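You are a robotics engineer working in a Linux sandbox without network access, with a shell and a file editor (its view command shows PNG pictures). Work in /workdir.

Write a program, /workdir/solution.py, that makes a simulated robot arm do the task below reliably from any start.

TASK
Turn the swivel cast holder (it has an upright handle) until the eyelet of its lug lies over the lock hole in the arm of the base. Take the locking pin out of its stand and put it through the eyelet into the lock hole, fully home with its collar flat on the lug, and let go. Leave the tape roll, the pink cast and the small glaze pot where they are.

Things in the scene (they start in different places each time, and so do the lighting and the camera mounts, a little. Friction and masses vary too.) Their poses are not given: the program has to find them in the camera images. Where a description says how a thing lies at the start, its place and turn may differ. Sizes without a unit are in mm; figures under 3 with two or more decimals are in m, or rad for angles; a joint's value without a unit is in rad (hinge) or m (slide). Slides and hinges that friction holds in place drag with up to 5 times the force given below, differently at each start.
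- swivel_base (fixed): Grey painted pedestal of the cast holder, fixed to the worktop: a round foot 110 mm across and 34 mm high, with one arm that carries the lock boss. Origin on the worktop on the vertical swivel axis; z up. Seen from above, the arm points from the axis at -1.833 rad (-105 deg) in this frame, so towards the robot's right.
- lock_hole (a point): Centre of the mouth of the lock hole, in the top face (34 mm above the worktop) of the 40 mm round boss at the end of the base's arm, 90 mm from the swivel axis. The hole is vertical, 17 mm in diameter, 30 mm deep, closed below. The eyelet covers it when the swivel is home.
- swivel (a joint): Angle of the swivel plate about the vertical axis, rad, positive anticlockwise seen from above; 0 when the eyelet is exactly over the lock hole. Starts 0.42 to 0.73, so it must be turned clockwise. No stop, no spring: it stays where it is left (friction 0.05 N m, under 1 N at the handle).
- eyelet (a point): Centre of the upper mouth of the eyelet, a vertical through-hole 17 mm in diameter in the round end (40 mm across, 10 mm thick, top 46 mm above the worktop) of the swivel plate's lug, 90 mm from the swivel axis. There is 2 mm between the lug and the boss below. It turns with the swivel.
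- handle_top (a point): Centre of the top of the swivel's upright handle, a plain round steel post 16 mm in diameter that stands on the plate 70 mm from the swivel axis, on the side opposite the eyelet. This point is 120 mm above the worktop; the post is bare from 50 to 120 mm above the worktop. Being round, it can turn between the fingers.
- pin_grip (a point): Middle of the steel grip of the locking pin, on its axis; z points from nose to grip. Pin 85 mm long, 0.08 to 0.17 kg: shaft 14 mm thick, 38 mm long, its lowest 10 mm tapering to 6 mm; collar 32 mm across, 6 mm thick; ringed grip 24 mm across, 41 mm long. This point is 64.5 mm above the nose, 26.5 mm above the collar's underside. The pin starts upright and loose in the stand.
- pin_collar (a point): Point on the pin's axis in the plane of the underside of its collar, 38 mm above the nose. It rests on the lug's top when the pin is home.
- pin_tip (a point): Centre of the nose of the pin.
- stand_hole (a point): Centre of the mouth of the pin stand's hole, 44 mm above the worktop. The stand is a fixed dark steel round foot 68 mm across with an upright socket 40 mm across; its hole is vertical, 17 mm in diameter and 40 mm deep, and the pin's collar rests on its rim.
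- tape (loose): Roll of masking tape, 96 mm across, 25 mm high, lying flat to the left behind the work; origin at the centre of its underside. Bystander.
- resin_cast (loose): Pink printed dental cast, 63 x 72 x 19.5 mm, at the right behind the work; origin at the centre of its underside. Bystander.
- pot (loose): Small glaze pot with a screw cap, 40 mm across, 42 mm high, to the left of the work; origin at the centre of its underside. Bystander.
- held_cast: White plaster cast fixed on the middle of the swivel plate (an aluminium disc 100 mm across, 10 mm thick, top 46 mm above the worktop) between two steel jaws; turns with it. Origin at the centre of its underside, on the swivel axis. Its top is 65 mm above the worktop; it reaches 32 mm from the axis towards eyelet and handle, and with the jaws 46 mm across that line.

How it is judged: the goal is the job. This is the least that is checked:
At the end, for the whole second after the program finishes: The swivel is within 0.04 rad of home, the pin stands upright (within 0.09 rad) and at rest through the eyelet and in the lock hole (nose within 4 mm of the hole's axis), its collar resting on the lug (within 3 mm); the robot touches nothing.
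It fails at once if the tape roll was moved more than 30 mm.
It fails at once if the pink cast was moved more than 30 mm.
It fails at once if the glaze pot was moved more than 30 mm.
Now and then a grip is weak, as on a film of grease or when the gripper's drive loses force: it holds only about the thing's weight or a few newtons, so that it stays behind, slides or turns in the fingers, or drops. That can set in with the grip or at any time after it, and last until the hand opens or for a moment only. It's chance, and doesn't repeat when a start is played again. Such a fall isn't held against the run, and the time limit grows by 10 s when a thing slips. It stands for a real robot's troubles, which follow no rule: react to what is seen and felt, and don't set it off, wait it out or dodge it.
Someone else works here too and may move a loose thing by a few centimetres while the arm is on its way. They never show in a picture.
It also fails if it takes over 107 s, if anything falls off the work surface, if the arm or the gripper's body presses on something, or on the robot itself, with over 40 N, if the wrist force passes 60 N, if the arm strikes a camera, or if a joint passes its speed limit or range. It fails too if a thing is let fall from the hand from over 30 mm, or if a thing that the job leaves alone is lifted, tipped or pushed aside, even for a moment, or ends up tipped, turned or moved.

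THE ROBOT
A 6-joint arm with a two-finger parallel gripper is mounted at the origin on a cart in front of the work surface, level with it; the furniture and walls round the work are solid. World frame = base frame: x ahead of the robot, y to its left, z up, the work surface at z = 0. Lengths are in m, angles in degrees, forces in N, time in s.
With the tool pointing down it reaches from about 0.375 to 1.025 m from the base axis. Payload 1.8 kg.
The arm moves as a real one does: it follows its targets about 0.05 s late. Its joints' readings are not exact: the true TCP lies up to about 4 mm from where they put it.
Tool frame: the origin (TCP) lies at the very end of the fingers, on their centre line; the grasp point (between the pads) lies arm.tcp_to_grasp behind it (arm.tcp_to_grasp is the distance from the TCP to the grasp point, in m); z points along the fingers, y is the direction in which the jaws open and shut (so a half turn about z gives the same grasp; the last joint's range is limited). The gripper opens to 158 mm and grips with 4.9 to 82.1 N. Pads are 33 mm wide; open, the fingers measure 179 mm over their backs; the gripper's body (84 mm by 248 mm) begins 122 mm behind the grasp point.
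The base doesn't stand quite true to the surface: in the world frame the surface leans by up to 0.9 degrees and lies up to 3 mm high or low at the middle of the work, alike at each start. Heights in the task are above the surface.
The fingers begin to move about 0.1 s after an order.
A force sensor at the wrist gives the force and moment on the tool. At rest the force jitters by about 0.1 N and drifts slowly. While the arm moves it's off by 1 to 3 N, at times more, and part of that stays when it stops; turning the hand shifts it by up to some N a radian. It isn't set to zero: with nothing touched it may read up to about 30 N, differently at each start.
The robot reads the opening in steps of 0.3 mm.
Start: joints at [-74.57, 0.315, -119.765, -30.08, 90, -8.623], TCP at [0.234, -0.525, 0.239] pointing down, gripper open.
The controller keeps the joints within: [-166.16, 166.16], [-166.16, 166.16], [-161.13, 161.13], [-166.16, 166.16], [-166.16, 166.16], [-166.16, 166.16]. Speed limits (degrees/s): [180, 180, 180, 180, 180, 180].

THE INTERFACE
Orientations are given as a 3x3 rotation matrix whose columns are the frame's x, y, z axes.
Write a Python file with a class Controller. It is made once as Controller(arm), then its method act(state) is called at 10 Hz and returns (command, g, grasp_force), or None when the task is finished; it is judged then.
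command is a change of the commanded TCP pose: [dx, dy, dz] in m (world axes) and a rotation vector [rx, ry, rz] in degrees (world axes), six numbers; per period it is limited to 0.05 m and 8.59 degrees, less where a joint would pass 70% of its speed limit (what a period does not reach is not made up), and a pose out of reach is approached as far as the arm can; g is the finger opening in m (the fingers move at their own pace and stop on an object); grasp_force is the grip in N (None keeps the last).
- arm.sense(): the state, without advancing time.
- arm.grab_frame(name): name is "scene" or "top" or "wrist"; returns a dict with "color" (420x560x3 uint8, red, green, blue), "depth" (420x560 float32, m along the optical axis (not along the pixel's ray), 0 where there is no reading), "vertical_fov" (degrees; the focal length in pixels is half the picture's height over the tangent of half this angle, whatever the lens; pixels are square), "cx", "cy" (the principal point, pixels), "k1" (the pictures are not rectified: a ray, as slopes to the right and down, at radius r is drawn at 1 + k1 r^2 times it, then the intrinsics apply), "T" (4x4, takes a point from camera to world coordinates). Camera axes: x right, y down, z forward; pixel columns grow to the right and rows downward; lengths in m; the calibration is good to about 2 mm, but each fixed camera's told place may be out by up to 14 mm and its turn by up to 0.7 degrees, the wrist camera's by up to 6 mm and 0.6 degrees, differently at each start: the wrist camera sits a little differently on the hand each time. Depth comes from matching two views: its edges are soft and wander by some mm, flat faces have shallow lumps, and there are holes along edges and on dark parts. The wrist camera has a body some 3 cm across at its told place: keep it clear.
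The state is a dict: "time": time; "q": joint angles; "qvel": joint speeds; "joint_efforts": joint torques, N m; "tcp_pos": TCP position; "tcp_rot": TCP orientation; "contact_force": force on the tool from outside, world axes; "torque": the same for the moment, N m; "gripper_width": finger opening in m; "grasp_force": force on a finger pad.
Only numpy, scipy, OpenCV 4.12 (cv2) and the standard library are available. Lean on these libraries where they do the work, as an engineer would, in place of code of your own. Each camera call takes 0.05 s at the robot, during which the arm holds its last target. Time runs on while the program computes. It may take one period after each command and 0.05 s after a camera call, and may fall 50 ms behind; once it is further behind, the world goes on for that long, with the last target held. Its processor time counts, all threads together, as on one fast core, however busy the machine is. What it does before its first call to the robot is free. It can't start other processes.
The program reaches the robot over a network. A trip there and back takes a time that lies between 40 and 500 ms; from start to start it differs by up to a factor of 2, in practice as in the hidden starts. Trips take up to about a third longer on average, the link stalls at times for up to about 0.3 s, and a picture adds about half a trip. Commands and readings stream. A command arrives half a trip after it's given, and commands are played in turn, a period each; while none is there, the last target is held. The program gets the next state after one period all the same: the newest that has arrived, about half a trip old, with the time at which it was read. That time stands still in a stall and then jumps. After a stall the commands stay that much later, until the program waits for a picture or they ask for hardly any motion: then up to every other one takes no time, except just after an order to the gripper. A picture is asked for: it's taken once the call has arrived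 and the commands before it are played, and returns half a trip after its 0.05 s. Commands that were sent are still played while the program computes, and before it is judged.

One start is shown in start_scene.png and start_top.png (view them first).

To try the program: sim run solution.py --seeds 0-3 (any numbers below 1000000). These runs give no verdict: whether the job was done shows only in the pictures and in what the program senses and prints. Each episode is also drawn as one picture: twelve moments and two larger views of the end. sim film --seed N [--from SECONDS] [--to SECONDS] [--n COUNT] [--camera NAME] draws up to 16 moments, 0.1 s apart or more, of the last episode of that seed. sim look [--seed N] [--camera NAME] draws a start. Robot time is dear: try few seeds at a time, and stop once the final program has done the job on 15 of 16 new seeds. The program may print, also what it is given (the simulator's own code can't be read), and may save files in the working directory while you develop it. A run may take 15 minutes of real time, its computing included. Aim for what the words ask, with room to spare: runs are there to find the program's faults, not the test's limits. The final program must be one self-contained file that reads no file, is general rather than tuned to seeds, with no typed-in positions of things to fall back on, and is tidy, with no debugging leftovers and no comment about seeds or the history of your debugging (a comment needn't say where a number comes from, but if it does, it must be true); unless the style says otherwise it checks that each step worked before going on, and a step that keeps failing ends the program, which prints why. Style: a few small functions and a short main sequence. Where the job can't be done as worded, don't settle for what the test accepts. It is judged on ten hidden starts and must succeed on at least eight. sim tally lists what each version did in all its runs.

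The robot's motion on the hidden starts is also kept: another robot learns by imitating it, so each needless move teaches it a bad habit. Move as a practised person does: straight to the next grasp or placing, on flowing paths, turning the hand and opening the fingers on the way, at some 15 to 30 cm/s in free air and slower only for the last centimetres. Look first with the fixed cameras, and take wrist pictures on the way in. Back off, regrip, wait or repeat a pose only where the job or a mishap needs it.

View /workdir/start_scene.png

View /workdir/start_top.png

```bash
cd /workdir; ls -la; sim --help; sim run --help; sim film --help; sim look --help; nproc; python3 -V
```

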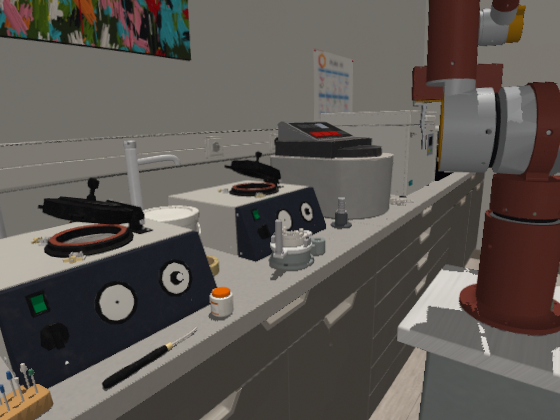

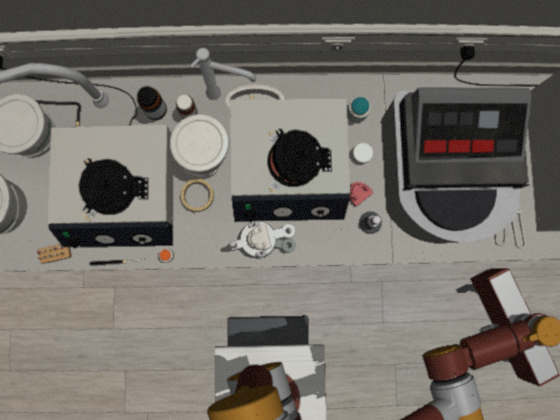

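```text
total 652
drwxr-xr-x  3 agent agent   4096 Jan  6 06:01 .
drwxr-xr-x 23 root  root    4096 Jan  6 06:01 ..
drwxr-xr-x  2 agent agent   4096 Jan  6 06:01 pics
-rw-r--r--  1 agent agent 267228 Jan  1  1970 start_scene.png
-rw-r--r--  1 agent agent 384590 Jan  1  1970 start_top.png
usage: sim [-h] {run,look,film,tally} ...

positional arguments:
  {run,look,film,tally}

options:
  -h, --help            show this help message and exit
usage: sim run [-h] [--seeds SEEDS] [--film] program

positional arguments:
  program

options:
  -h, --help     show this help message and exit
  --seeds SEEDS
  --film
usage: sim film [-h] [--seed SEED] [--from START] [--to STOP] [--n N]
                [--camera CAMERA]

options:
  -h, --help       show this help message and exit
  --seed SEED
  --from START
  --to STOP
  --n N
  --camera CAMERA
usage: sim look [-h] [--seed SEED] [--camera CAMERA]

options:
  -h, --help       show this help message and exit
  --seed SEED
  --camera CAMERA
4
Python 3.13.15
```

```bash
cd /workdir; mkdir -p dev; cat > dev/cap.py <<'E'
import numpy as np, pickle, time
class Controller:
    def __init__(s, arm):
        s.arm=arm
        print([a for a in dir(arm) if not a.startswith('_')], arm.tcp_to_grasp)
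    def act(s, st):
        print(st)
        d={}
        for n in ('top','scene','wrist'):
            d[n]=s.arm.grab_frame(n); print(n, s.arm.sense()['time'], {k:v for k,v in d[n].items() if k not in('color','depth')})
        d['st']=st
        pickle.dump(d,open('/workdir/dev/cap_%d.pkl'%(time.time()*1000%1e8),'wb'))
        return None
E
sim run dev/cap.py --seeds 0-3; ls dev pics
```

```text
seed 0: ran (2.45 s)
  peaks (forces smoothed over 0.04 s; joint_speed as a share of its limit): {'wrist_N': 0.14, 'joint_speed': 0.0}
  printed:
    ['IKError', 'grab_frame', 'sense', 'tcp_to_grasp'] 0.0115
    {'time': 0.0, 'q': array([ -74.56132697,    0.31616835, -119.77687417,  -29.69464695,
             90.00757455,   -8.62321972]), 'qvel': array([-0.08380213, -0.06795251, -0.09385065, -0.06642781, -0.35259864,
           -0.00380519]), 'joint_efforts': array([-3.10416650e-01, -3.77924517e+01,  3.11974136e+01, -5.55044908e+00,
           -2.36191394e-02,  1.13170341e-02]), 'tcp_pos': array([ 0.23391949, -0.52293319,  0.23704554]), 'tcp_rot': array([[ 0.40771692, -0.91310675, -0.00172357],
           [-0.91308265, -0.40771887,  0.00673755],
           [-0.00685484, -0.00117325, -0.99997582]]), 'contact_force': array([ 2.77638089,  5.33187867, -8.93062055]), 'torque': array([ 0.16885389, -0.01040012,  0.0473727 ]), 'grasp_force': 0.0, 'gripper_width': 0.157903}
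    top 0.2583 {'vertical_fov': 43.38916250294915, 'cx': 274.48658658583906, 'cy': 210.7057425318659, 'k1': -0.09725335911213909, 'T': array([[-0.00300027, -0.99366062,  0.11238138,  0.37127618],
           [-0.99993022,  0.00426515,  0.01101651, -0.00823759],
           [-0.011426  , -0.11234049, -0.99360408,  1.53724747],
           [ 0.        ,  0.        ,  0.        ,  1.        ]])}
    scene 0.6417 {'vertical_fov': 61.6397926829001, 'cx': 278.6926635582421, 'cy': 212.02462752026835, 'k1': -0.0721429626752309, 'T': array([[-0.80193924, -0.12985456,  0.58312198, -0.02727209],
           [-0.59622761,  0.23523626, -0.76757836,  0.65753219],
           [-0.03749789, -0.96322463, -0.26606806,  0.33202895],
           [ 0.        ,  0.        ,  0.        ,  1.        ]])}
    wrist 1.0083 {'vertical_fov': 56.63919476833361, 'cx': 280.03882104014605, 'cy': 212.40109954048947, 'k1': -0.05064943964226455, 'T': array([[-0.91273636, -0.3962341 , -0.0995534 ,  0.28641604],
           [-0.40854708,  0.88445901,  0.22543633, -0.5931064 ],
           [-0.00127466,  0.24643619, -0.96915818,  0.46493999],
           [ 0.        ,  0.        ,  0.        ,  1.        ]])}
seed 1: ran (2.43 s)
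  peaks (forces smoothed over 0.04 s; joint_speed as a share of its limit): {'wrist_N': 0.14, 'joint_speed': 0.0}
  printed:
    ['IKError', 'grab_frame', 'sense', 'tcp_to_grasp'] 0.0115
    {'time': 0.0, 'q': array([ -74.56123984,    0.3162482 , -119.77699569,  -29.69473368,
             90.00759917,   -8.62298925]), 'qvel': array([-0.19060726,  0.00733766, -0.07107095, -0.00857555, -0.05539332,
            0.13095835]), 'joint_efforts': array([-3.04209204e-01, -3.78299881e+01,  3.12115811e+01, -5.54619804e+00,
            8.01262500e-03,  2.65235797e-02]), 'tcp_pos': array([ 0.23392022, -0.52293209,  0.23704386]), 'tcp_rot': array([[ 0.40771463, -0.91310777, -0.0017237 ],
           [-0.91308366, -0.40771659,  0.00673959],
           [-0.00685675, -0.00117394, -0.9999758 ]]), 'contact_force': array([ 0.79281002, -5.08611948, -2.30296449]), 'torque': array([0.0219425 , 0.00752432, 0.00644028]), 'grasp_force': 0.0, 'gripper_width': 0.157903}
    top 0.2667 {'vertical_fov': 43.38916250294915, 'cx': 274.48658658583906, 'cy': 210.7057425318659, 'k1': -0.09725335911213909, 'T': array([[-0.01892439, -0.99569172,  0.09077371,  0.36121638],
           [-0.99972564,  0.02009783,  0.01203034, -0.01577233],
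           [-0.01380287, -0.09052114, -0.99579888,  1.5262632 ],
           [ 0.        ,  0.        ,  0.        ,  1.        ]])}
    scene 0.5667 {'vertical_fov': 61.6397926829001, 'cx': 278.6926635582421, 'cy': 212.02462752026835, 'k1': -0.0721429626752309, 'T': array([[-0.77575236, -0.15498126,  0.61170997, -0.00761441],
           [-0.63072267,  0.22104276, -0.74386088,  0.67831377],
           [-0.01992956, -0.96287118, -0.26922464,  0.32739981],
           [ 0.        ,  0.        ,  0.        ,  1.        ]])}
    wrist 1.0167 {'vertical_fov': 56.63919476833361, 'cx': 280.03882104014605, 'cy': 212.40109954048947, 'k1': -0.05064943964226455, 'T': array([[-0.91274071, -0.39622146, -0.09956384,  0.28640685],
           [-0.40853741,  0.88446549,  0.22542842, -0.59311163],
           [-0.00125879,  0.24643325, -0.96915895,  0.46494297],
           [ 0.        ,  0.        ,  0.        ,  1.        ]])}
seed 2: ran (2.93 s)
  peaks (forces smoothed over 0.04 s; joint_speed as a share of its limit): {'wrist_N': 0.14, 'joint_speed': 0.0}
  printed:
    ['IKError', 'grab_frame', 'sense', 'tcp_to_grasp'] 0.0115
    {'time': 0.0, 'q': array([ -74.56112256,    0.31625119, -119.77693965,  -29.69465507,
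             90.00750437,   -8.62291934]), 'qvel': array([-0.20986759, -0.08909252,  0.1590351 ,  0.05357803, -0.13023095,
           -0.11737233]), 'joint_efforts': array([-3.10313817e-01, -3.78552204e+01,  3.11962949e+01, -5.55101973e+00,
           -2.10217472e-02, -2.07526033e-02]), 'tcp_pos': array([ 0.23392082, -0.52293183,  0.23704411]), 'tcp_rot': array([[ 0.40771539, -0.91310743, -0.00172543],
           [-0.91308331, -0.40771735,  0.00673958],
           [-0.00685744, -0.00117237, -0.9999758 ]]), 'contact_force': array([-0.20762149, -1.93559252, -7.6648379 ]), 'torque': array([ 0.05224081, -0.11175584,  0.02830892]), 'grasp_force': 0.0, 'gripper_width': 0.157903}
    top 0.3583 {'vertical_fov': 43.38916250294915, 'cx': 274.48658658583906, 'cy': 210.7057425318659, 'k1': -0.09725335911213909, 'T': array([[-0.03048227, -0.99306002,  0.11358976,  0.35430031],
           [-0.99932162,  0.03262807,  0.01707933, -0.02759284],
           [-0.02066702, -0.11299209, -0.99338092,  1.56388942],
           [ 0.        ,  0.        ,  0.        ,  1.        ]])}
    scene 0.925 {'vertical_fov': 61.6397926829001, 'cx': 278.6926635582421, 'cy': 212.02462752026835, 'k1': -0.0721429626752309, 'T': array([[-0.78543907, -0.16182449,  0.59740966, -0.03450425],
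           [-0.61879609,  0.22604924, -0.75232516,  0.66366959],
           [-0.01329937, -0.96058033, -0.27768426,  0.33272736],
           [ 0.        ,  0.        ,  0.        ,  1.        ]])}
    wrist 1.4667 {'vertical_fov': 56.63919476833361, 'cx': 280.03882104014605, 'cy': 212.40109954048947, 'k1': -0.05064943964226455, 'T': array([[-0.91273623, -0.3962343 , -0.0995538 ,  0.28641797],
           [-0.40854737,  0.88445907,  0.22543558, -0.59310602],
           [-0.00127405,  0.24643566, -0.96915832,  0.46493895],
           [ 0.        ,  0.        ,  0.        ,  1.        ]])}
seed 3: ran (2.7 s)
  peaks (forces smoothed over 0.04 s; joint_speed as a share of its limit): {'wrist_N': 0.14, 'joint_speed': 0.0}
  printed:
    ['IKError', 'grab_frame', 'sense', 'tcp_to_grasp'] 0.0115
    {'time': 0.0, 'q': array([ -74.56120707,    0.31623551, -119.77702668,  -29.69466497,
             90.00771644,   -8.62303516]), 'qvel': array([-0.23530299,  0.0572804 ,  0.07772108,  0.08432269, -0.25432774,
           -0.08110228]), 'joint_efforts': array([-3.34272033e-01, -3.78976133e+01,  3.11898461e+01, -5.51890524e+00,
           -7.51389162e-03, -4.23800419e-03]), 'tcp_pos': array([ 0.23392095, -0.52293118,  0.23704344]), 'tcp_rot': array([[ 0.40771588, -0.91310722, -0.00172214],
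           [-0.91308309, -0.40771782,  0.0067416 ],
           [-0.00685795, -0.0011762 , -0.99997579]]), 'contact_force': array([ 2.51761395, -0.00309301,  0.24884461]), 'torque': array([-0.0101495 , -0.03141476,  0.02640149]), 'grasp_force': 0.0, 'gripper_width': 0.157903}
    top 0.3333 {'vertical_fov': 43.38916250294915, 'cx': 274.48658658583906, 'cy': 210.7057425318659, 'k1': -0.09725335911213909, 'T': array([[-0.0121296 , -0.99517338,  0.09737972,  0.36865564],
           [-0.99986311,  0.01316714,  0.010019  , -0.02743702],
           [-0.01125285, -0.09724486, -0.99519687,  1.55719654],
           [ 0.        ,  0.        ,  0.        ,  1.        ]])}
    scene 0.75 {'vertical_fov': 61.6397926829001, 'cx': 278.6926635582421, 'cy': 212.02462752026835, 'k1': -0.0721429626752309, 'T': array([[-0.7762392 , -0.17074009,  0.60687768, -0.02237464],
           [-0.63034739,  0.19383133, -0.75172574,  0.67709065],
           [ 0.01071781, -0.96606275, -0.25808505,  0.33780291],
           [ 0.        ,  0.        ,  0.        ,  1.        ]])}
    wrist 1.25 {'vertical_fov': 56.63919476833361, 'cx': 280.03882104014605, 'cy': 212.40109954048947, 'k1': -0.05064943964226455, 'T': array([[-0.91273554, -0.39623663, -0.09955088,  0.28641821],
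           [-0.40854891,  0.88445844,  0.22543527, -0.5931048 ],
           [-0.00127709,  0.24643419, -0.96915869,  0.46494205],
           [ 0.        ,  0.        ,  0.        ,  1.        ]])}
4 run
dev:
cap.py
cap_15357811.pkl
cap_15357838.pkl
cap_15357887.pkl
cap_15357955.pkl

pics:
```

```bash
cd /workdir; cat > dev/u.py <<'E'
import numpy as np, cv2, pickle, glob
def cloud(f):
    h,w=f['depth'].shape; F=h/2/np.tan(np.radians(f['vertical_fov'])/2)
    u,v=np.meshgrid(np.arange(w),np.arange(h))
    d=np.stack([(u-f['cx'])/F,(v-f['cy'])/F],-1); r=d.copy()
    for _ in range(8): r=d/(1+f['k1']*(r**2).sum(-1,keepdims=True))
    P=np.dstack([r,np.ones((h,w))])*f['depth'][...,None]
    return P@f['T'][:3,:3].T+f['T'][:3,3]
def hcol(z,valid,lo=-.01,hi=.13):
    im=cv2.applyColorMap((np.clip((z-lo)/(hi-lo),0,1)*255).astype(np.uint8),cv2.COLORMAP_TURBO); im[~valid]=0; return im
def hmap(f,x0=.3,x1=.75,y0=-.45,y1=.3,res=.002,zmax=.3):
    P=cloud(f)[f['depth']>0]; P=P[(P[:,2]<zmax)&(P[:,2]>-.03)]
    H=np.full((int((x1-x0)/res),int((y1-y0)/res)),-1.)
    i=((x1-P[:,0])/res).astype(int); j=((y1-P[:,1])/res).astype(int)
    k=(i>=0)&(i<H.shape[0])&(j>=0)&(j<H.shape[1])
    np.maximum.at(H,(i[k],j[k]),P[k,2]); return H
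E
cat > dev/v1.py <<'E'
from u import *
rows=[];r2=[]
for p in sorted(glob.glob('cap_*.pkl')):
    d=pickle.load(open(p,'rb'))
    row=[]
    for n,(a,b,c,e) in (('top',(170,290,200,410)),('scene',(180,300,190,400))):
        f=d[n];P=cloud(f)
        row+= [f['color'][a:b,c:e,::-1],hcol(P[...,2],f['depth']>0)[a:b,c:e]]
    rows.append(np.hstack(row))
    r2.append(np.hstack([hcol(H,H>-1,hi=.25) for H in (hmap(d['top'],res=.003),hmap(d['scene'],res=.003))]))
cv2.imwrite('a.png',cv2.resize(np.vstack(rows),None,fx=2.3,fy=2.3,interpolation=cv2.INTER_CUBIC))
cv2.imwrite('b.png',cv2.resize(np.vstack(r2),None,fx=2,fy=2,interpolation=cv2.INTER_NEAREST))
cv2.imwrite('c.png',d['wrist']['color'][...,::-1])
E
cd dev; python3 v1.py
```

View /workdir/dev/a.png

View /workdir/dev/b.png

View /workdir/dev/c.png

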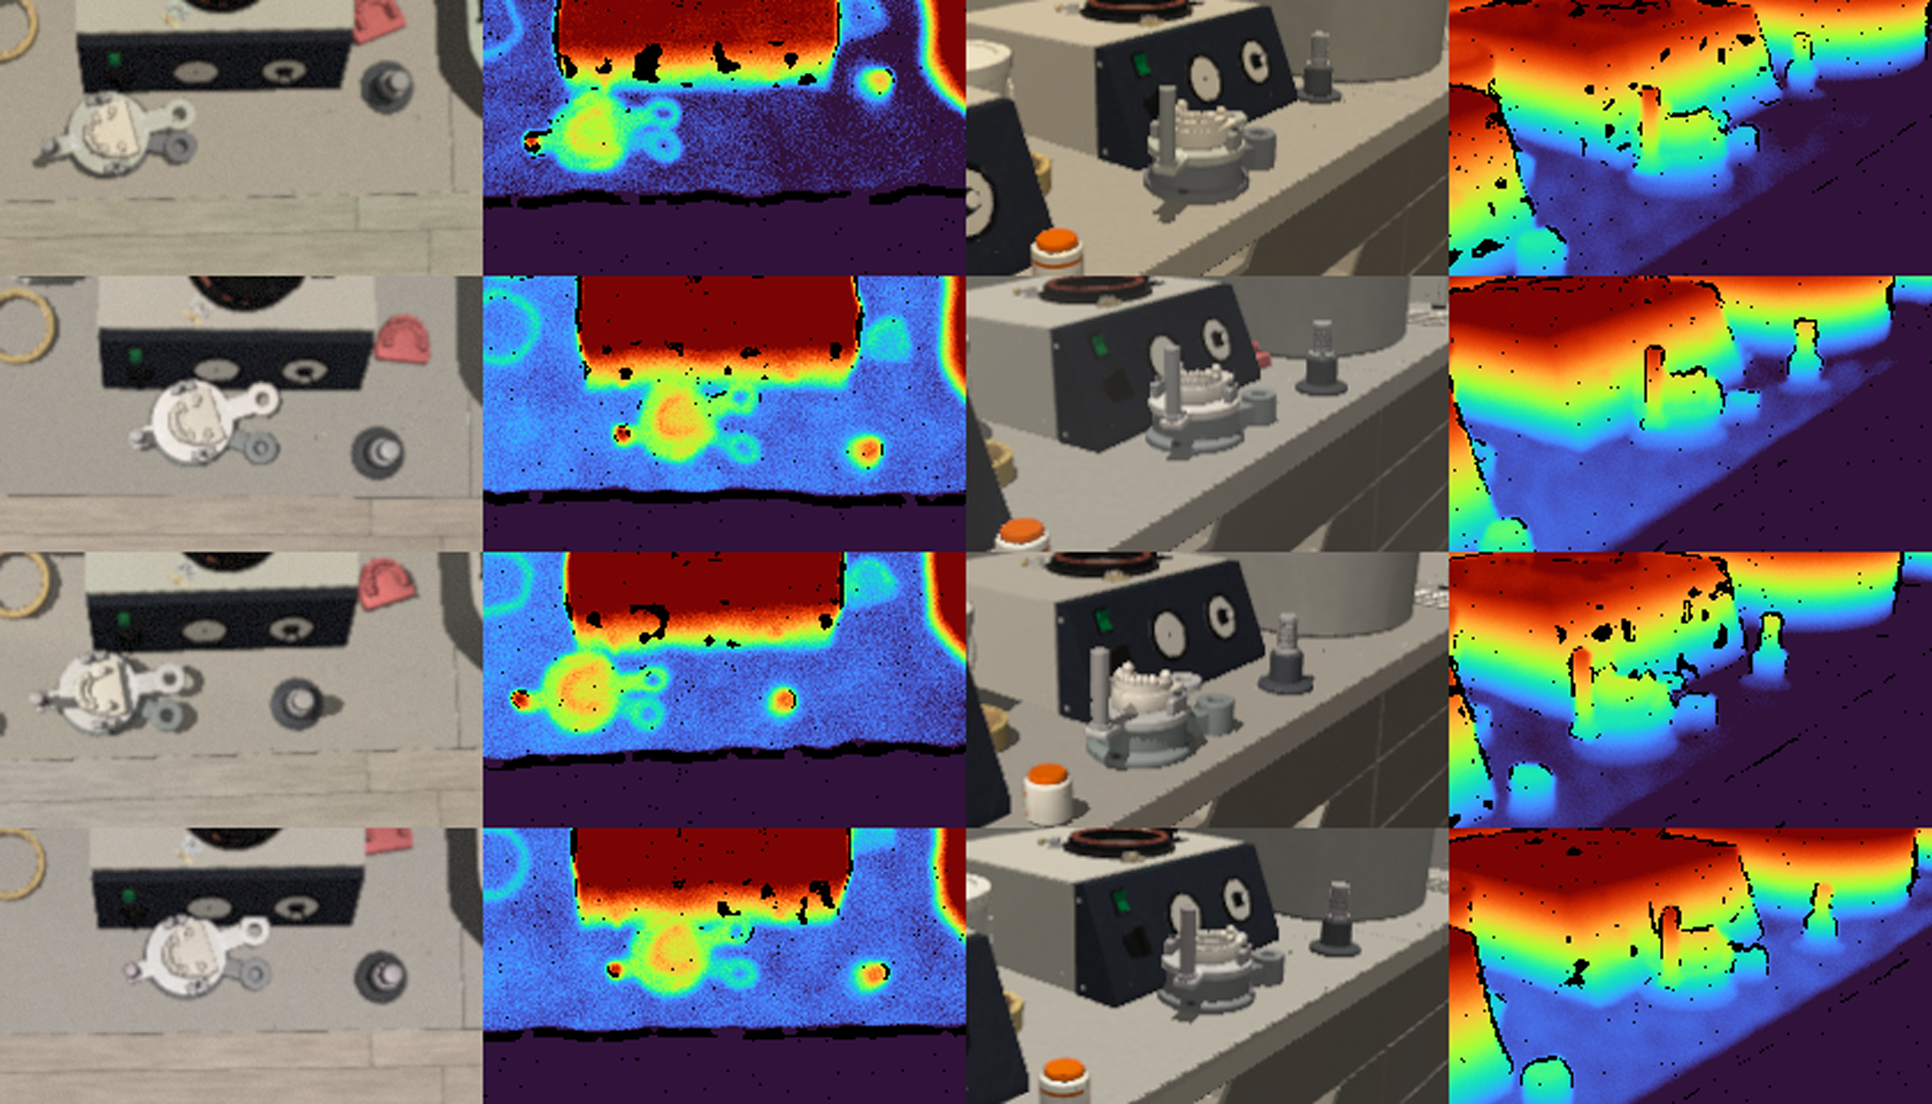

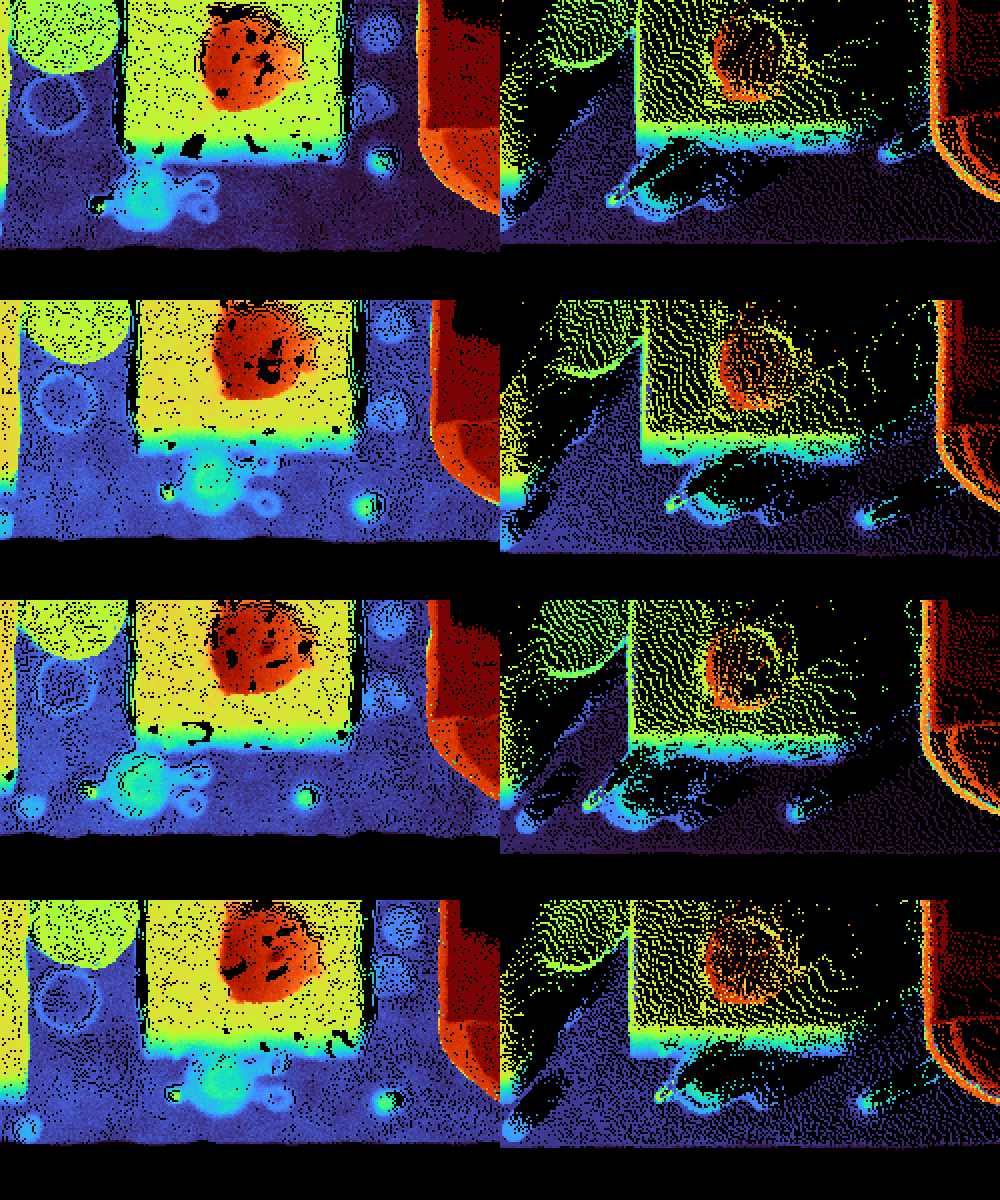

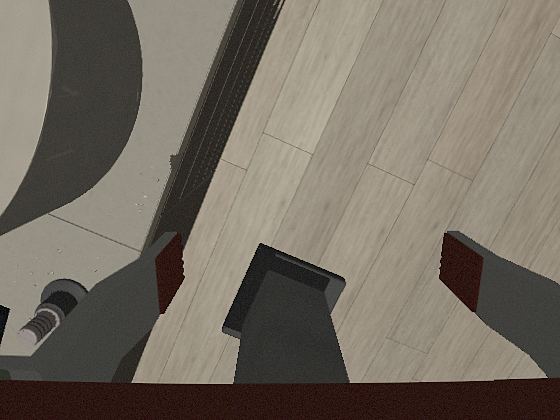

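```bash
cd /workdir/dev; cat > v2.py <<'E'
from u import *
np.set_printoptions(linewidth=250,precision=3,suppress=True)
for p in sorted(glob.glob('cap_*.pkl'))[:2]:
    d=pickle.load(open(p,'rb'))
    H=hmap(d['top'],x0=.3,x1=.72,y0=-.54,y1=.3,res=.02,zmax=.9)
    print('    ',' '.join('%3d'%round(100*(.3-.02*j-.01)) for j in range(H.shape[1])))
    for i,r in enumerate(H): print('%3d:'%round(100*(.72-.02*i-.01)),' '.join('%3d'%round(100*v) if v>-1 else '  .' for v in r))
ims=[]
for p in sorted(glob.glob('cap_*.pkl')):
    d=pickle.load(open(p,'rb'));f=d['wrist'];st=d['st']
    E=np.eye(4);E[:3,:3]=st['tcp_rot'];E[:3,3]=st['tcp_pos']
    f['T']=np.linalg.inv(E)@f['T'];print(f['T'].round(4))
    P=cloud(f)
    ims.append(np.hstack([f['color'][200:,:,::-1],hcol(P[...,2],f['depth']>0,-.1,.02)[200:]]))
cv2.imwrite('a.png',cv2.resize(np.vstack(ims),None,fx=1.5,fy=1.5))
E
python3 v2.py
```

View /workdir/dev/a.png

```text
      29  27  25  23  21  19  17  15  13  11   9   7   5   3   1  -1  -3  -5  -7  -9 -11 -13 -15 -17 -19 -21 -23 -25 -27 -29 -31 -33 -35 -37 -39 -41 -43 -45 -47 -49 -51 -53
 71:  15  13  13  12  13  13  13  12  13  14  14  14  14  14  14  18  22  22  21  20  19  17  13  13  14  13   5   3   3   3   1  21  30  31  31  31  32  31  31  31  31  31
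 69:  15  13  12  12  13  13  12  13  13  14  14  14  14  14  14  22  23  23  22  21  20  19  16  13  13  13   3   3   3   3   1  20  29  29  29  30  30  30  29  29  30  30
 67:  15  12  13  12  12  12  13  13  13  13  14  14  14  14  16  23  23  23  22  23  20  20  18  14  13  13   3   2   2   2   0  21  28  29  29  29  29  28  29  29  29  28
 65:  15   2  13  13  13  13  13  13   3  14  14  14  14  14  16  23  23  23  23  24  20  19  18  14  13  13   2   0   0   0   0  21  28  28  28  28  28  28  28  28  28  28
 63:  14   1   3   3  13   3   1   1   2  14  14  14  14  14  15  23  23  23  22  21  20  19  18  14  14  13   2   2   2   0   0  21  27  27  27  27  27  27  27  27  27  27
 61:  15   3   3   1   1   3   2   1   4  13  14  14  14  14  14  22  23  22  21  21  20  18  14  13  14  13   6   3   3   2   0  20  26  26  26  26  26  26  26  26  26  25
 59:  15   3   3   1   1   1   3   1   5  13  13  14  14  14  14  18  22  22  21  21  19  14  14  13  13  13   5   2   3   2   0  21  26  26  26  26  26  26  26  26  26  25
 57:  15   2   3   3   2   2   2   1   3  14  14  14  14  14  15  14  14  13  14  14  13  13  14  14  13  13   5   2   2   1   0  21  26  26  26  26  26  26  26  26  26  26
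 55:  15   1   2   3   3   2   1   1   4  14  14  14  14  14  14  14  13  13  14  14  13  13  13  13  13  13   4   0   0  -1  -1  23  25  24  24  25  25  23  23  23  24  24
 53:  15   1   1   1   1   1   1   1   3  11  11  12  11  12   .  11  12  11  11  11  11  11  11  11  10   9   3   3   5   2   0  20  20  23  24  23  23  24  23  23  23  23
 51:  14   1   1   0   1   1   1   1   1   7   7   9   8   6   6   7   6   6   6   7   7   8   8   6   6   5   0   7   9   7   1  20  21  22  23  23  23  23  23  23  23  23
 49:  15   1   1   1   1   1   1   1   2   5   6   7   7   3   4   4   4   0   0   1   1   0   0   0   0   0   0   5   8   6   0   0  20  21  23  23  23  23  23  23  23  23
 47:  14   1   1   1   1   1   1   1   5   7   8   8   7   5   5   4   4   1   1   0   0   0   0   0   0   0   0   0   0   0   0   0   0  20  21  23  23  23  23  23  23  23
 45:   9   1   1   1   0   1   4  11   5   8   8   7   7   5   3   4   2   1   1   1   0   0   0   0   0   0   0   0   0   0   0   0  -1   0  20  20  23  24  23  23  23  22
 43:   4   1   1   1   1   1   3  12   5   8   8   8   7   4   3   3   3   0   0   0   1   0   0   0   0   0   0   0   0   0   0   0   0   0  -1  16  20  20  20  20  20  20
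 41:   5   1   1   1   1   1   1   1   3   5   5   7   6   1   1   3   2   0   1   0   0   0   0   0   0   0   0   0   0   0   0   0   0   0  -1   0   0  -1   0  -1   0   0
 39:   5   1   1   1   1   0   0   1   1   1   1   1   1   0   1   1   0   0   1   0   0   0   0   0   0   0   0   0   0   0   0   0   0  -1  -1  -1  -1  -1  -1   0   0  -1
 37:   1   0   0   1   0   0   0   0   0   .   .  -1  -1   0   0  -1   0   0  -1   0   0   0   0  -2   0   0  -1   0   0  -1  -2   .  -1  -1  -1   0  -1  -1  -1  -1  -2  -3
 35:   .   .   .   .   .   .   .   .   .   .   .   .   .   .   .   .   .   .   .   .   .   .   .   .   .   .   .   .   .   .   .   .   .   .   .   .   .   .  46  47  43   .
 33:   .   .   .   .   .   .   .   .   .   .   .   .   .   .   .   .   .   .   .   .   .   .   .   .   .   .   .   .   .   .   .   .   .   .   .   .  47  48  48  48  45  41
 31:   .   .   .   .   .   .   .   .   .   .   .   .   .   .   .   .   .   .   .   .   .   .   .   .   .   .   .   .   .   .   .   .   .   .   .   .   .  48  48  48  47  41
      29  27  25  23  21  19  17  15  13  11   9   7   5   3   1  -1  -3  -5  -7  -9 -11 -13 -15 -17 -19 -21 -23 -25 -27 -29 -31 -33 -35 -37 -39 -41 -43 -45 -47 -49 -51 -53
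 71:  15  15  14  14  14  14  14  13  14  14  16  16  15  15  15  16  24  24  24  23  23  21  19  16  15  15  14   8   4   4   4   2  26  32  32  33  33  33  33  33  33  32
 69:  16  16  14  14  14  14  14  14  14  14  15  15  15  15  15  19  24  24  24  23  23  22  21  19  15  15  14   3   4   4   4   1  26  30  31  31  31  31  31  31  30  31
 67:  16  15   5  13  14  14  14  14  14   5  15  16  15  15  15  19  24  24  24  24  26  22  20  19  15  15  14   2   2   1   2   2  26  29  30  30  30  30  30  30  30  30
 65:  16  15   2   4  11  14  14  13   2   4  15  15  15  15  15  16  24  24  24  23  22  21  21  20  15  15  13   3   1   2   2   2  26  28  29  30  29  29  29  29  29  29
 63:  16  15   4   4   4   4   4   2   2   3  15  15  16  15  15  16  23  24  24  23  22  21  19  16  15  15  14   5   2   2   2   2  27  28  28  28  28  28  28  28  28  27
 61:  16  15   4   4   2   2   4   4   2   3  15  15  15  15  15  15  21  24  23  22  22  21  16  16  15  15  14   7   4   4   3   1  27  28  28  27  27  27  27  27  27  27
 59:  16  15   4   3   2   2   3   4   2   5  15  15  15  16  15  15  15  15  16  15  15  15  15  15  15  15  15   4   5   4   4   1  26  27  27  27  28  28  27  28  27  27
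 57:  16  15   3   4   3   4   4   2   2   9  15  15  15  15  15  15  15  15  15  15  15  15  15  15  14  15  14   6   4   4   4   1  27  27  27  27  27  27  27  28  27  27
 55:  16  15   2   4   4   4   4   2   2   5  14  14  14  14  14  13  14  15  15  14  13  14  14  13  13  14  13   5   3   4   3   1  22  22  25  25  25  25  25  25  25  25
 53:  16  15   2   3   2   2   2   1   2   2   9  10  10   9   8   8   8   9   9   9   9  10  10   9   8   9   8   2   2   2   2   1  22  22  25  25  25  25  25  25  25  25
 51:  16  15   2   2   2   2   2   1   1   2   5   5   7   4   7   9   8   6   6   6   6   4   3   3   3   4   4   2   1   2   2   1  21  22  25  25  25  25  25  25  25  25
 49:  15  15   2   2   2   2   2   2   2   2   2   2   2   6   9  10   9   8   6   6   5   2   2   2   2   2   2   2   1   2   2   2   1  22  22  25  25  25  25  25  25  25
 47:  10   9   3   2   2   2   3   2   2   2   2   5  13   8   9   9   9   8   6   3   3   2   1   2   2   2   2   3   3   2   2   2   2   2  21  22  25  25  25  25  25  25
 45:   5   3   3   3   2   3   2   2   2   2   2   5  12   9   8   9   9   8   6   4   4   3   2   1   2   2   9  10   7   2   1   2   2   1   1  18  22  22  22  23  22  22
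 43:   6   3   2   2   2   2   2   2   2   2   2   2   2   3   6   7   7   6   2   4   5   2   2   2   2   2   9  10   7   2   1   1   1   1   1   1   1   2  21  21  21  21
 41:   6   3   2   2   2   2   2   2   2   2   2   2   2   2   2   2   3   2   2   2   2   2   2   2   2   2   2   4   3   1   2   1   1   1   1   1   1   1   1   1   1   1
 39:   6   2   1   2   2   2   2   1   2   2   1   1   1   1   1   2   2   2   2   1   1   1   2   2   2   2   2   1   2   1   1   1   1   1   1   1   1   1   1   1   1   1
 37:   .   .   .   .   .   .   .   .   .   .   .   .   .   .   .   .   .   .   .   .   .   .   .   .   .   .   .   .   .   .   .   .   .   .   .   .   .   .   .   .   .   .
 35:   .   .   .   .   .   .   .   .   .   .   .   .   .   .   .   .   .   .   .   .   .   .   .   .   .   .   .   .   .   .   .   .   .   .   .   .   .  49  50  50  48  42
 33:   .   .   .   .   .   .   .   .   .   .   .   .   .   .   .   .   .   .   .   .   .   .   .   .   .   .   .   .   .   .   .   .   .   .   .   .   .  50  50  50  49  45
 31:   .   .   .   .   .   .   .   .   .   .   .   .   .   .   .   .   .   .   .   .   .   .   .   .   .   .   .   .   .   .   .   .   .   .   .   .   .  49  50  50  50  47
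[[ 0.001 -0.971 -0.24   0.084]
 [ 1.     0.001  0.    -0.02 ]
 [ 0.    -0.24   0.971 -0.229]
 [ 0.     0.     0.     1.   ]]
[[ 0.001 -0.971 -0.24   0.084]
 [ 1.     0.001  0.    -0.02 ]
 [ 0.    -0.24   0.971 -0.229]
 [ 0.     0.     0.     1.   ]]
[[ 0.001 -0.971 -0.24   0.084]
 [ 1.     0.001  0.    -0.02 ]
 [ 0.    -0.24   0.971 -0.229]
 [ 0.     0.     0.     1.   ]]
[[ 0.001 -0.971 -0.24   0.084]
 [ 1.     0.001  0.    -0.02 ]
 [ 0.    -0.24   0.971 -0.229]
 [ 0.     0.     0.     1.   ]]
```

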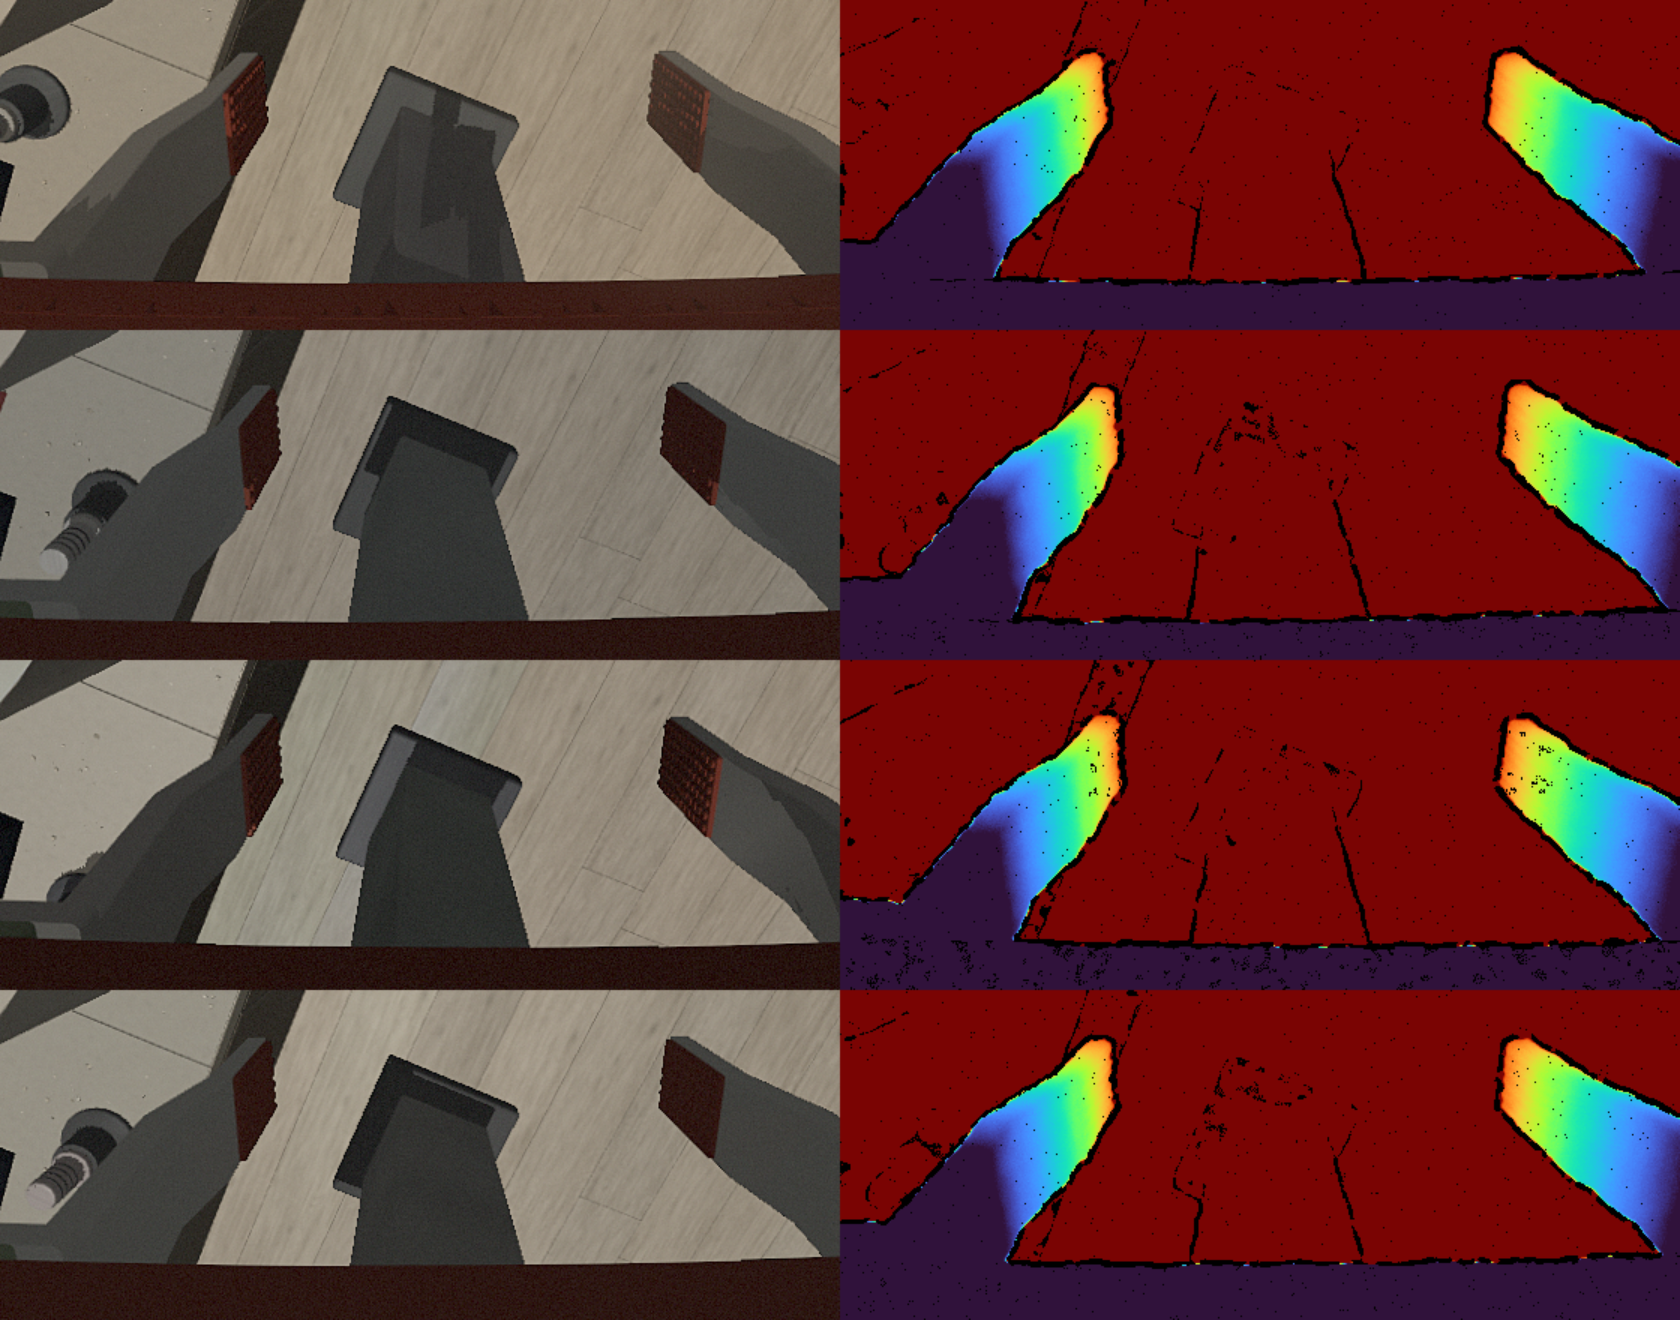

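```bash
cd /workdir/dev; python3 -c "import matplotlib; print(matplotlib.__version__)"; cat > v3.py <<'E'
from u import *
rows=[]
for p in sorted(glob.glob('cap_*.pkl')):
    d=pickle.load(open(p,'rb'));f=d['wrist'];st=d['st']
    E=np.eye(4);E[:3,:3]=st['tcp_rot'];E[:3,3]=st['tcp_pos']
    f['T']=np.linalg.inv(E)@f['T']
    P=cloud(f);m=(f['depth']>0)&(P[...,2]<.02);C=f['color'][m][:,::-1];P=P[m]
    s=3000
    im=np.full((480,720+2*240,3),255,np.uint8)
    def put(u,v,k):
        u=u.astype(int);v=v.astype(int);k=k&(u>=0)&(u<im.shape[1])&(v>=0)&(v<480);im[v[k],u[k]]=np.clip(C[k]*1.5,0,255)
    for g in range(0,480,30): im[g]=220
    for g in range(0,im.shape[1],30): im[:,g]=220
    put(360+P[:,1]*s,450+P[:,2]*s,P[:,0]<.06)
    put(840+P[:,0]*s,450+P[:,2]*s,(P[:,1]<0)&(P[:,0]<.04))
    put(1080+P[:,0]*s,450+P[:,2]*s,(P[:,1]>0)&(P[:,0]<.04))
    im[450]=(255,0,0);im[:,[360,840,1080]]=(255,0,0)
    rows.append(im)
cv2.imwrite('a.png',np.vstack(rows))
E
python3 v3.py
```

View /workdir/dev/a.png

```text
Traceback (most recent call last):
  File "<string>", line 1, in <module>
    import matplotlib; print(matplotlib.__version__)
    ^^^^^^^^^^^^^^^^^
ModuleNotFoundError: No module named 'matplotlib'
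```

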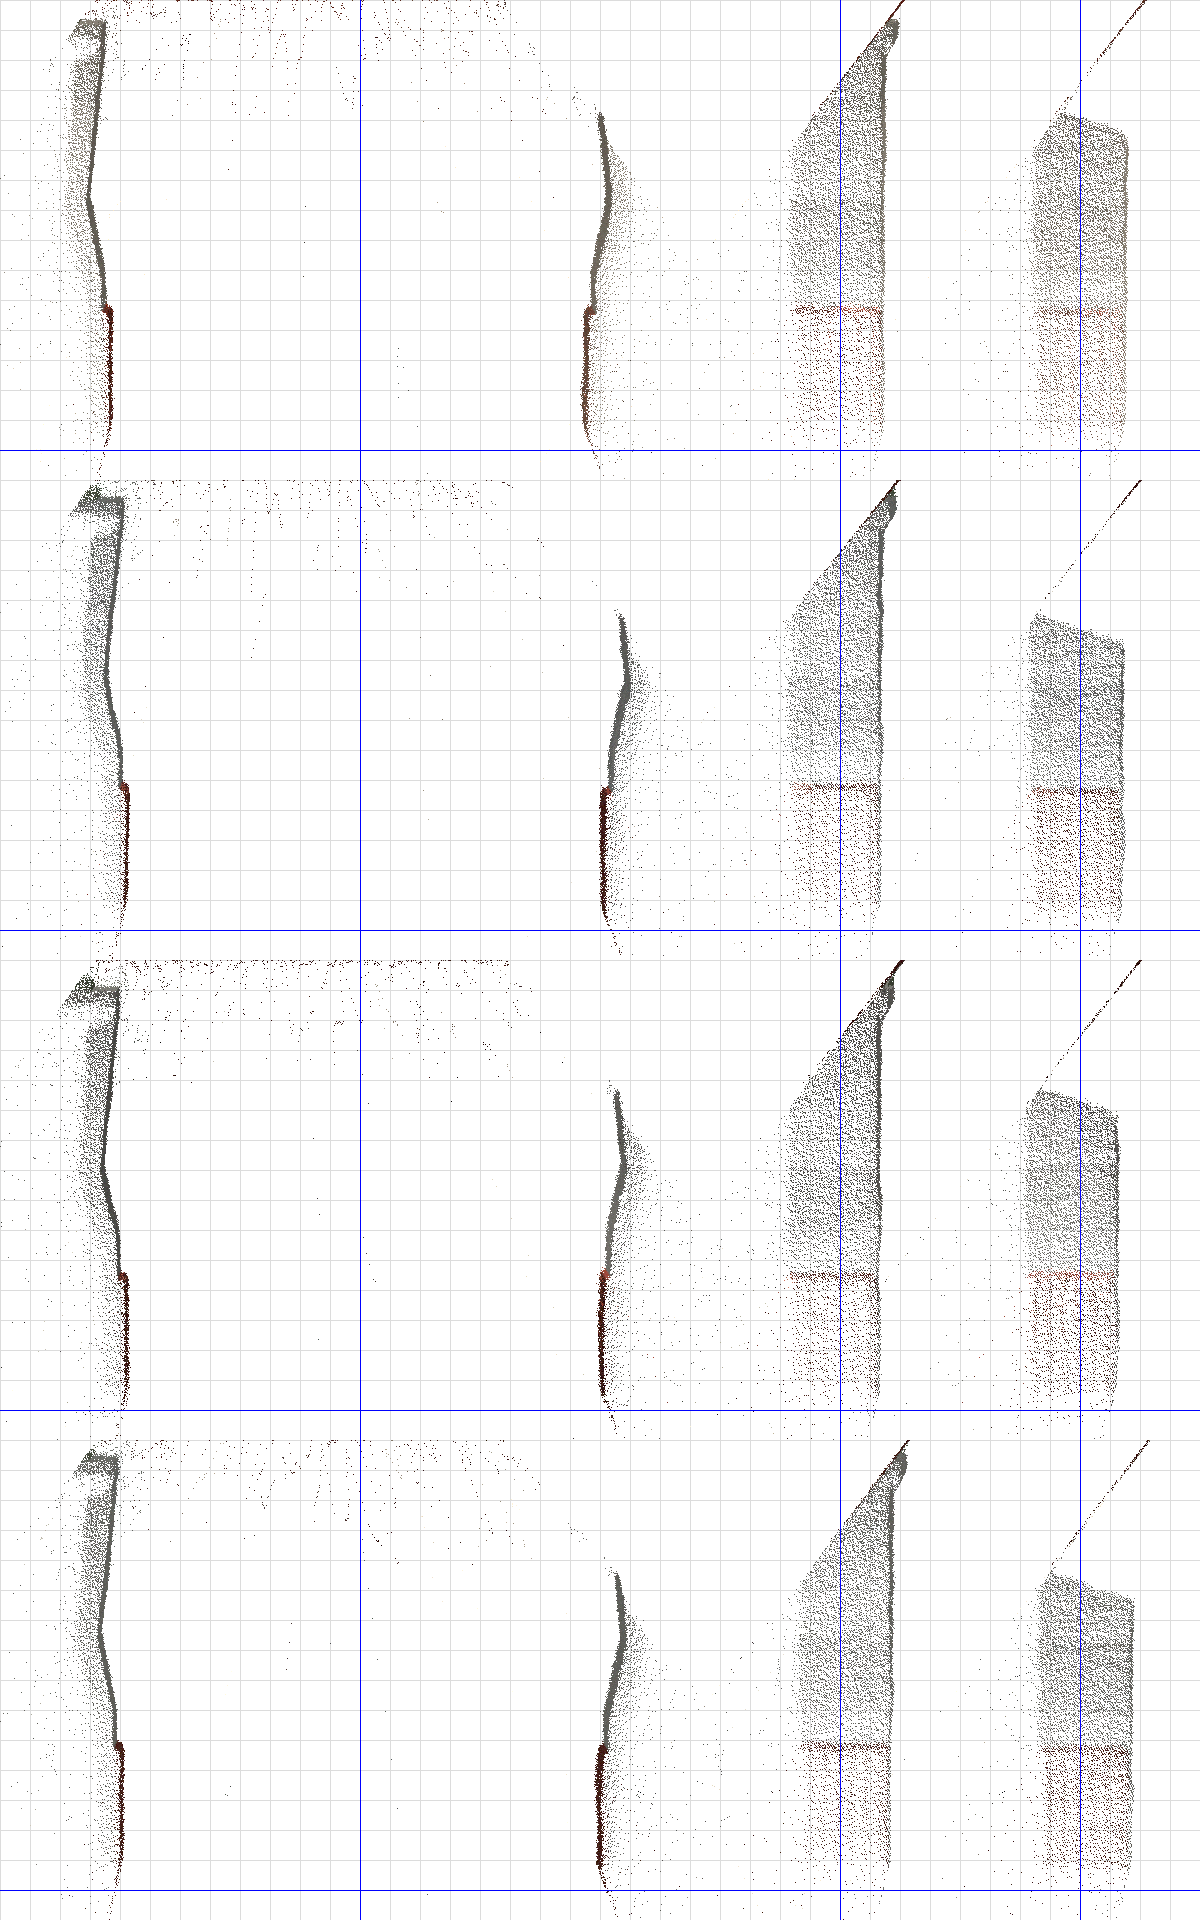

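```bash
cd /workdir/dev; cat > co.py <<'E'
import numpy as np, cv2
from scipy import ndimage, optimize
CELL=0.003
def unit(a): return np.array([np.cos(a),np.sin(a),0.0])
def cloud(f):
    h,w=f['depth'].shape; F=h/2/np.tan(np.radians(f['vertical_fov'])/2)
    v,u=np.nonzero(f['depth']>0)
    d=np.column_stack([(u-f['cx'])/F,(v-f['cy'])/F]); r2=q=(d**2).sum(1)
    for _ in range(4): q=r2/(1+f['k1']*q)**2
    P=np.column_stack([d/(1+f['k1']*q)[:,None],np.ones(len(d))])*f['depth'][v,u,None]
    return P@f['T'][:3,:3].T+f['T'][:3,3]
def level(P):
    A=np.column_stack([P[:,:2],np.ones(len(P))]); 
    near=np.abs(P[:,2])<0.035
    c=np.array([0,0,np.median(P[near,2])])
    for tol in (.015,.008,.005,.004):
        k=np.abs(P[:,2]-A@c)<tol
        c=np.linalg.lstsq(A[k],P[k,2],rcond=None)[0]
    return np.column_stack([P[:,:2],P[:,2]-A@c]),c
def survey(f):
    P=cloud(f); P=P[(P[:,0]>.3)&(P[:,0]<.8)&(np.abs(P[:,1])<.5)&(P[:,2]>-.04)]
    P,c=level(P)
    o=P[:,:2].min(0); ij=np.rint((P[:,:2]-o)/CELL).astype(int)
    H=np.full(ij.max(0)+1,-1,np.float32); np.maximum.at(H,tuple(ij.T),P[:,2].astype(np.float32))
    H=H[tuple(ndimage.distance_transform_edt(H<0-.5,return_distances=False,return_indices=True))]
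    return P,H,o,c
def match(H,o,discs,margin):
    n=int(max(np.hypot(*c[:2])+r for c,r,h in discs)/CELL+margin/CELL)+1
    g=np.moveaxis(np.mgrid[-n:n+1,-n:n+1],0,-1)*CELL
    T=np.zeros(g.shape[:2],np.float32);M=T.copy()
    for c,r,h in discs:
        d=np.linalg.norm(g-c[:2],axis=-1); T[d<r]=h; M[d<r+margin]=1
    T=cv2.GaussianBlur(T,(0,0),1.2)
    S=cv2.matchTemplate(cv2.copyMakeBorder(H,n,n,n,n,cv2.BORDER_REPLICATE),T,cv2.TM_SQDIFF,mask=M)/M.sum()
    ij=np.unravel_index(S.argmin(),S.shape)
    return np.sqrt(S[ij]),np.append(o+CELL*np.array(ij),0),S
def coarse(f):
    P,H,o,c=survey(f)
    Z=np.zeros(3)
    e1,pin,S1=match(H,o,[(Z,.034,.006),(Z,.02,.046),(Z,.012,.085)],.006)
    e2,ax,S2=match(H,o,[(Z,.055,.034),(Z,.05,.046),(Z,.032,.062)],.006)
    ang=np.radians(np.arange(-180,180,2))
    def ring(r): 
        q=(ax[:2]+r*np.column_stack([np.cos(ang),np.sin(ang)])-o)/CELL
        return ndimage.map_coordinates(H,q.T,order=1)
    k=np.argmax(ring(.07)-ring(.095)); 
    out=[]
    for S,p in((S1,pin),(S2,ax)):
        i,j=np.rint((p[:2]-o)/CELL).astype(int);S=S.copy();S[max(i-12,0):i+12,max(j-12,0):j+12]=1;out.append(np.sqrt(S.min()))
    return dict(pin=pin,ax=ax,hd=ang[k],e=(e1,e2),second=out,c=c)
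E
cat > t1.py <<'E'
from co import *
import pickle,glob,time
np.set_printoptions(precision=4,suppress=True)
for p in sorted(glob.glob('cap_*.pkl')):
    d=pickle.load(open(p,'rb'));t=time.process_time();r=coarse(d['top']);print(r['pin'],r['ax'],np.degrees(r['hd']),np.array(r['e']),np.array(r['second']),r['c'],time.process_time()-t)
E
python3 t1.py
```

```text
[ 0.507 -0.272  0.   ] [0.45  0.082 0.   ] 100.0 [0.0098 0.0134] [0.0153 0.027 ] [ 0.0083  0.0211 -0.0067] 1.064477504
[ 0.4381 -0.248   0.    ] [ 0.4771 -0.02    0.    ] 104.0 [0.0102 0.0148] [0.016  0.0301] [0.0052 0.0134 0.0094] 0.49875077600000006
[ 0.4531 -0.158   0.    ] [0.4741 0.091  0.    ] 100.0 [0.0066 0.0118] [0.0143 0.0282] [0.0094 0.0178 0.0055] 0.5076709490000004
[ 0.447 -0.281  0.   ] [ 0.471 -0.032  0.   ] 104.0 [0.009  0.0193] [0.0148 0.0303] [0.0042 0.0058 0.0063] 0.5445254159999999
```

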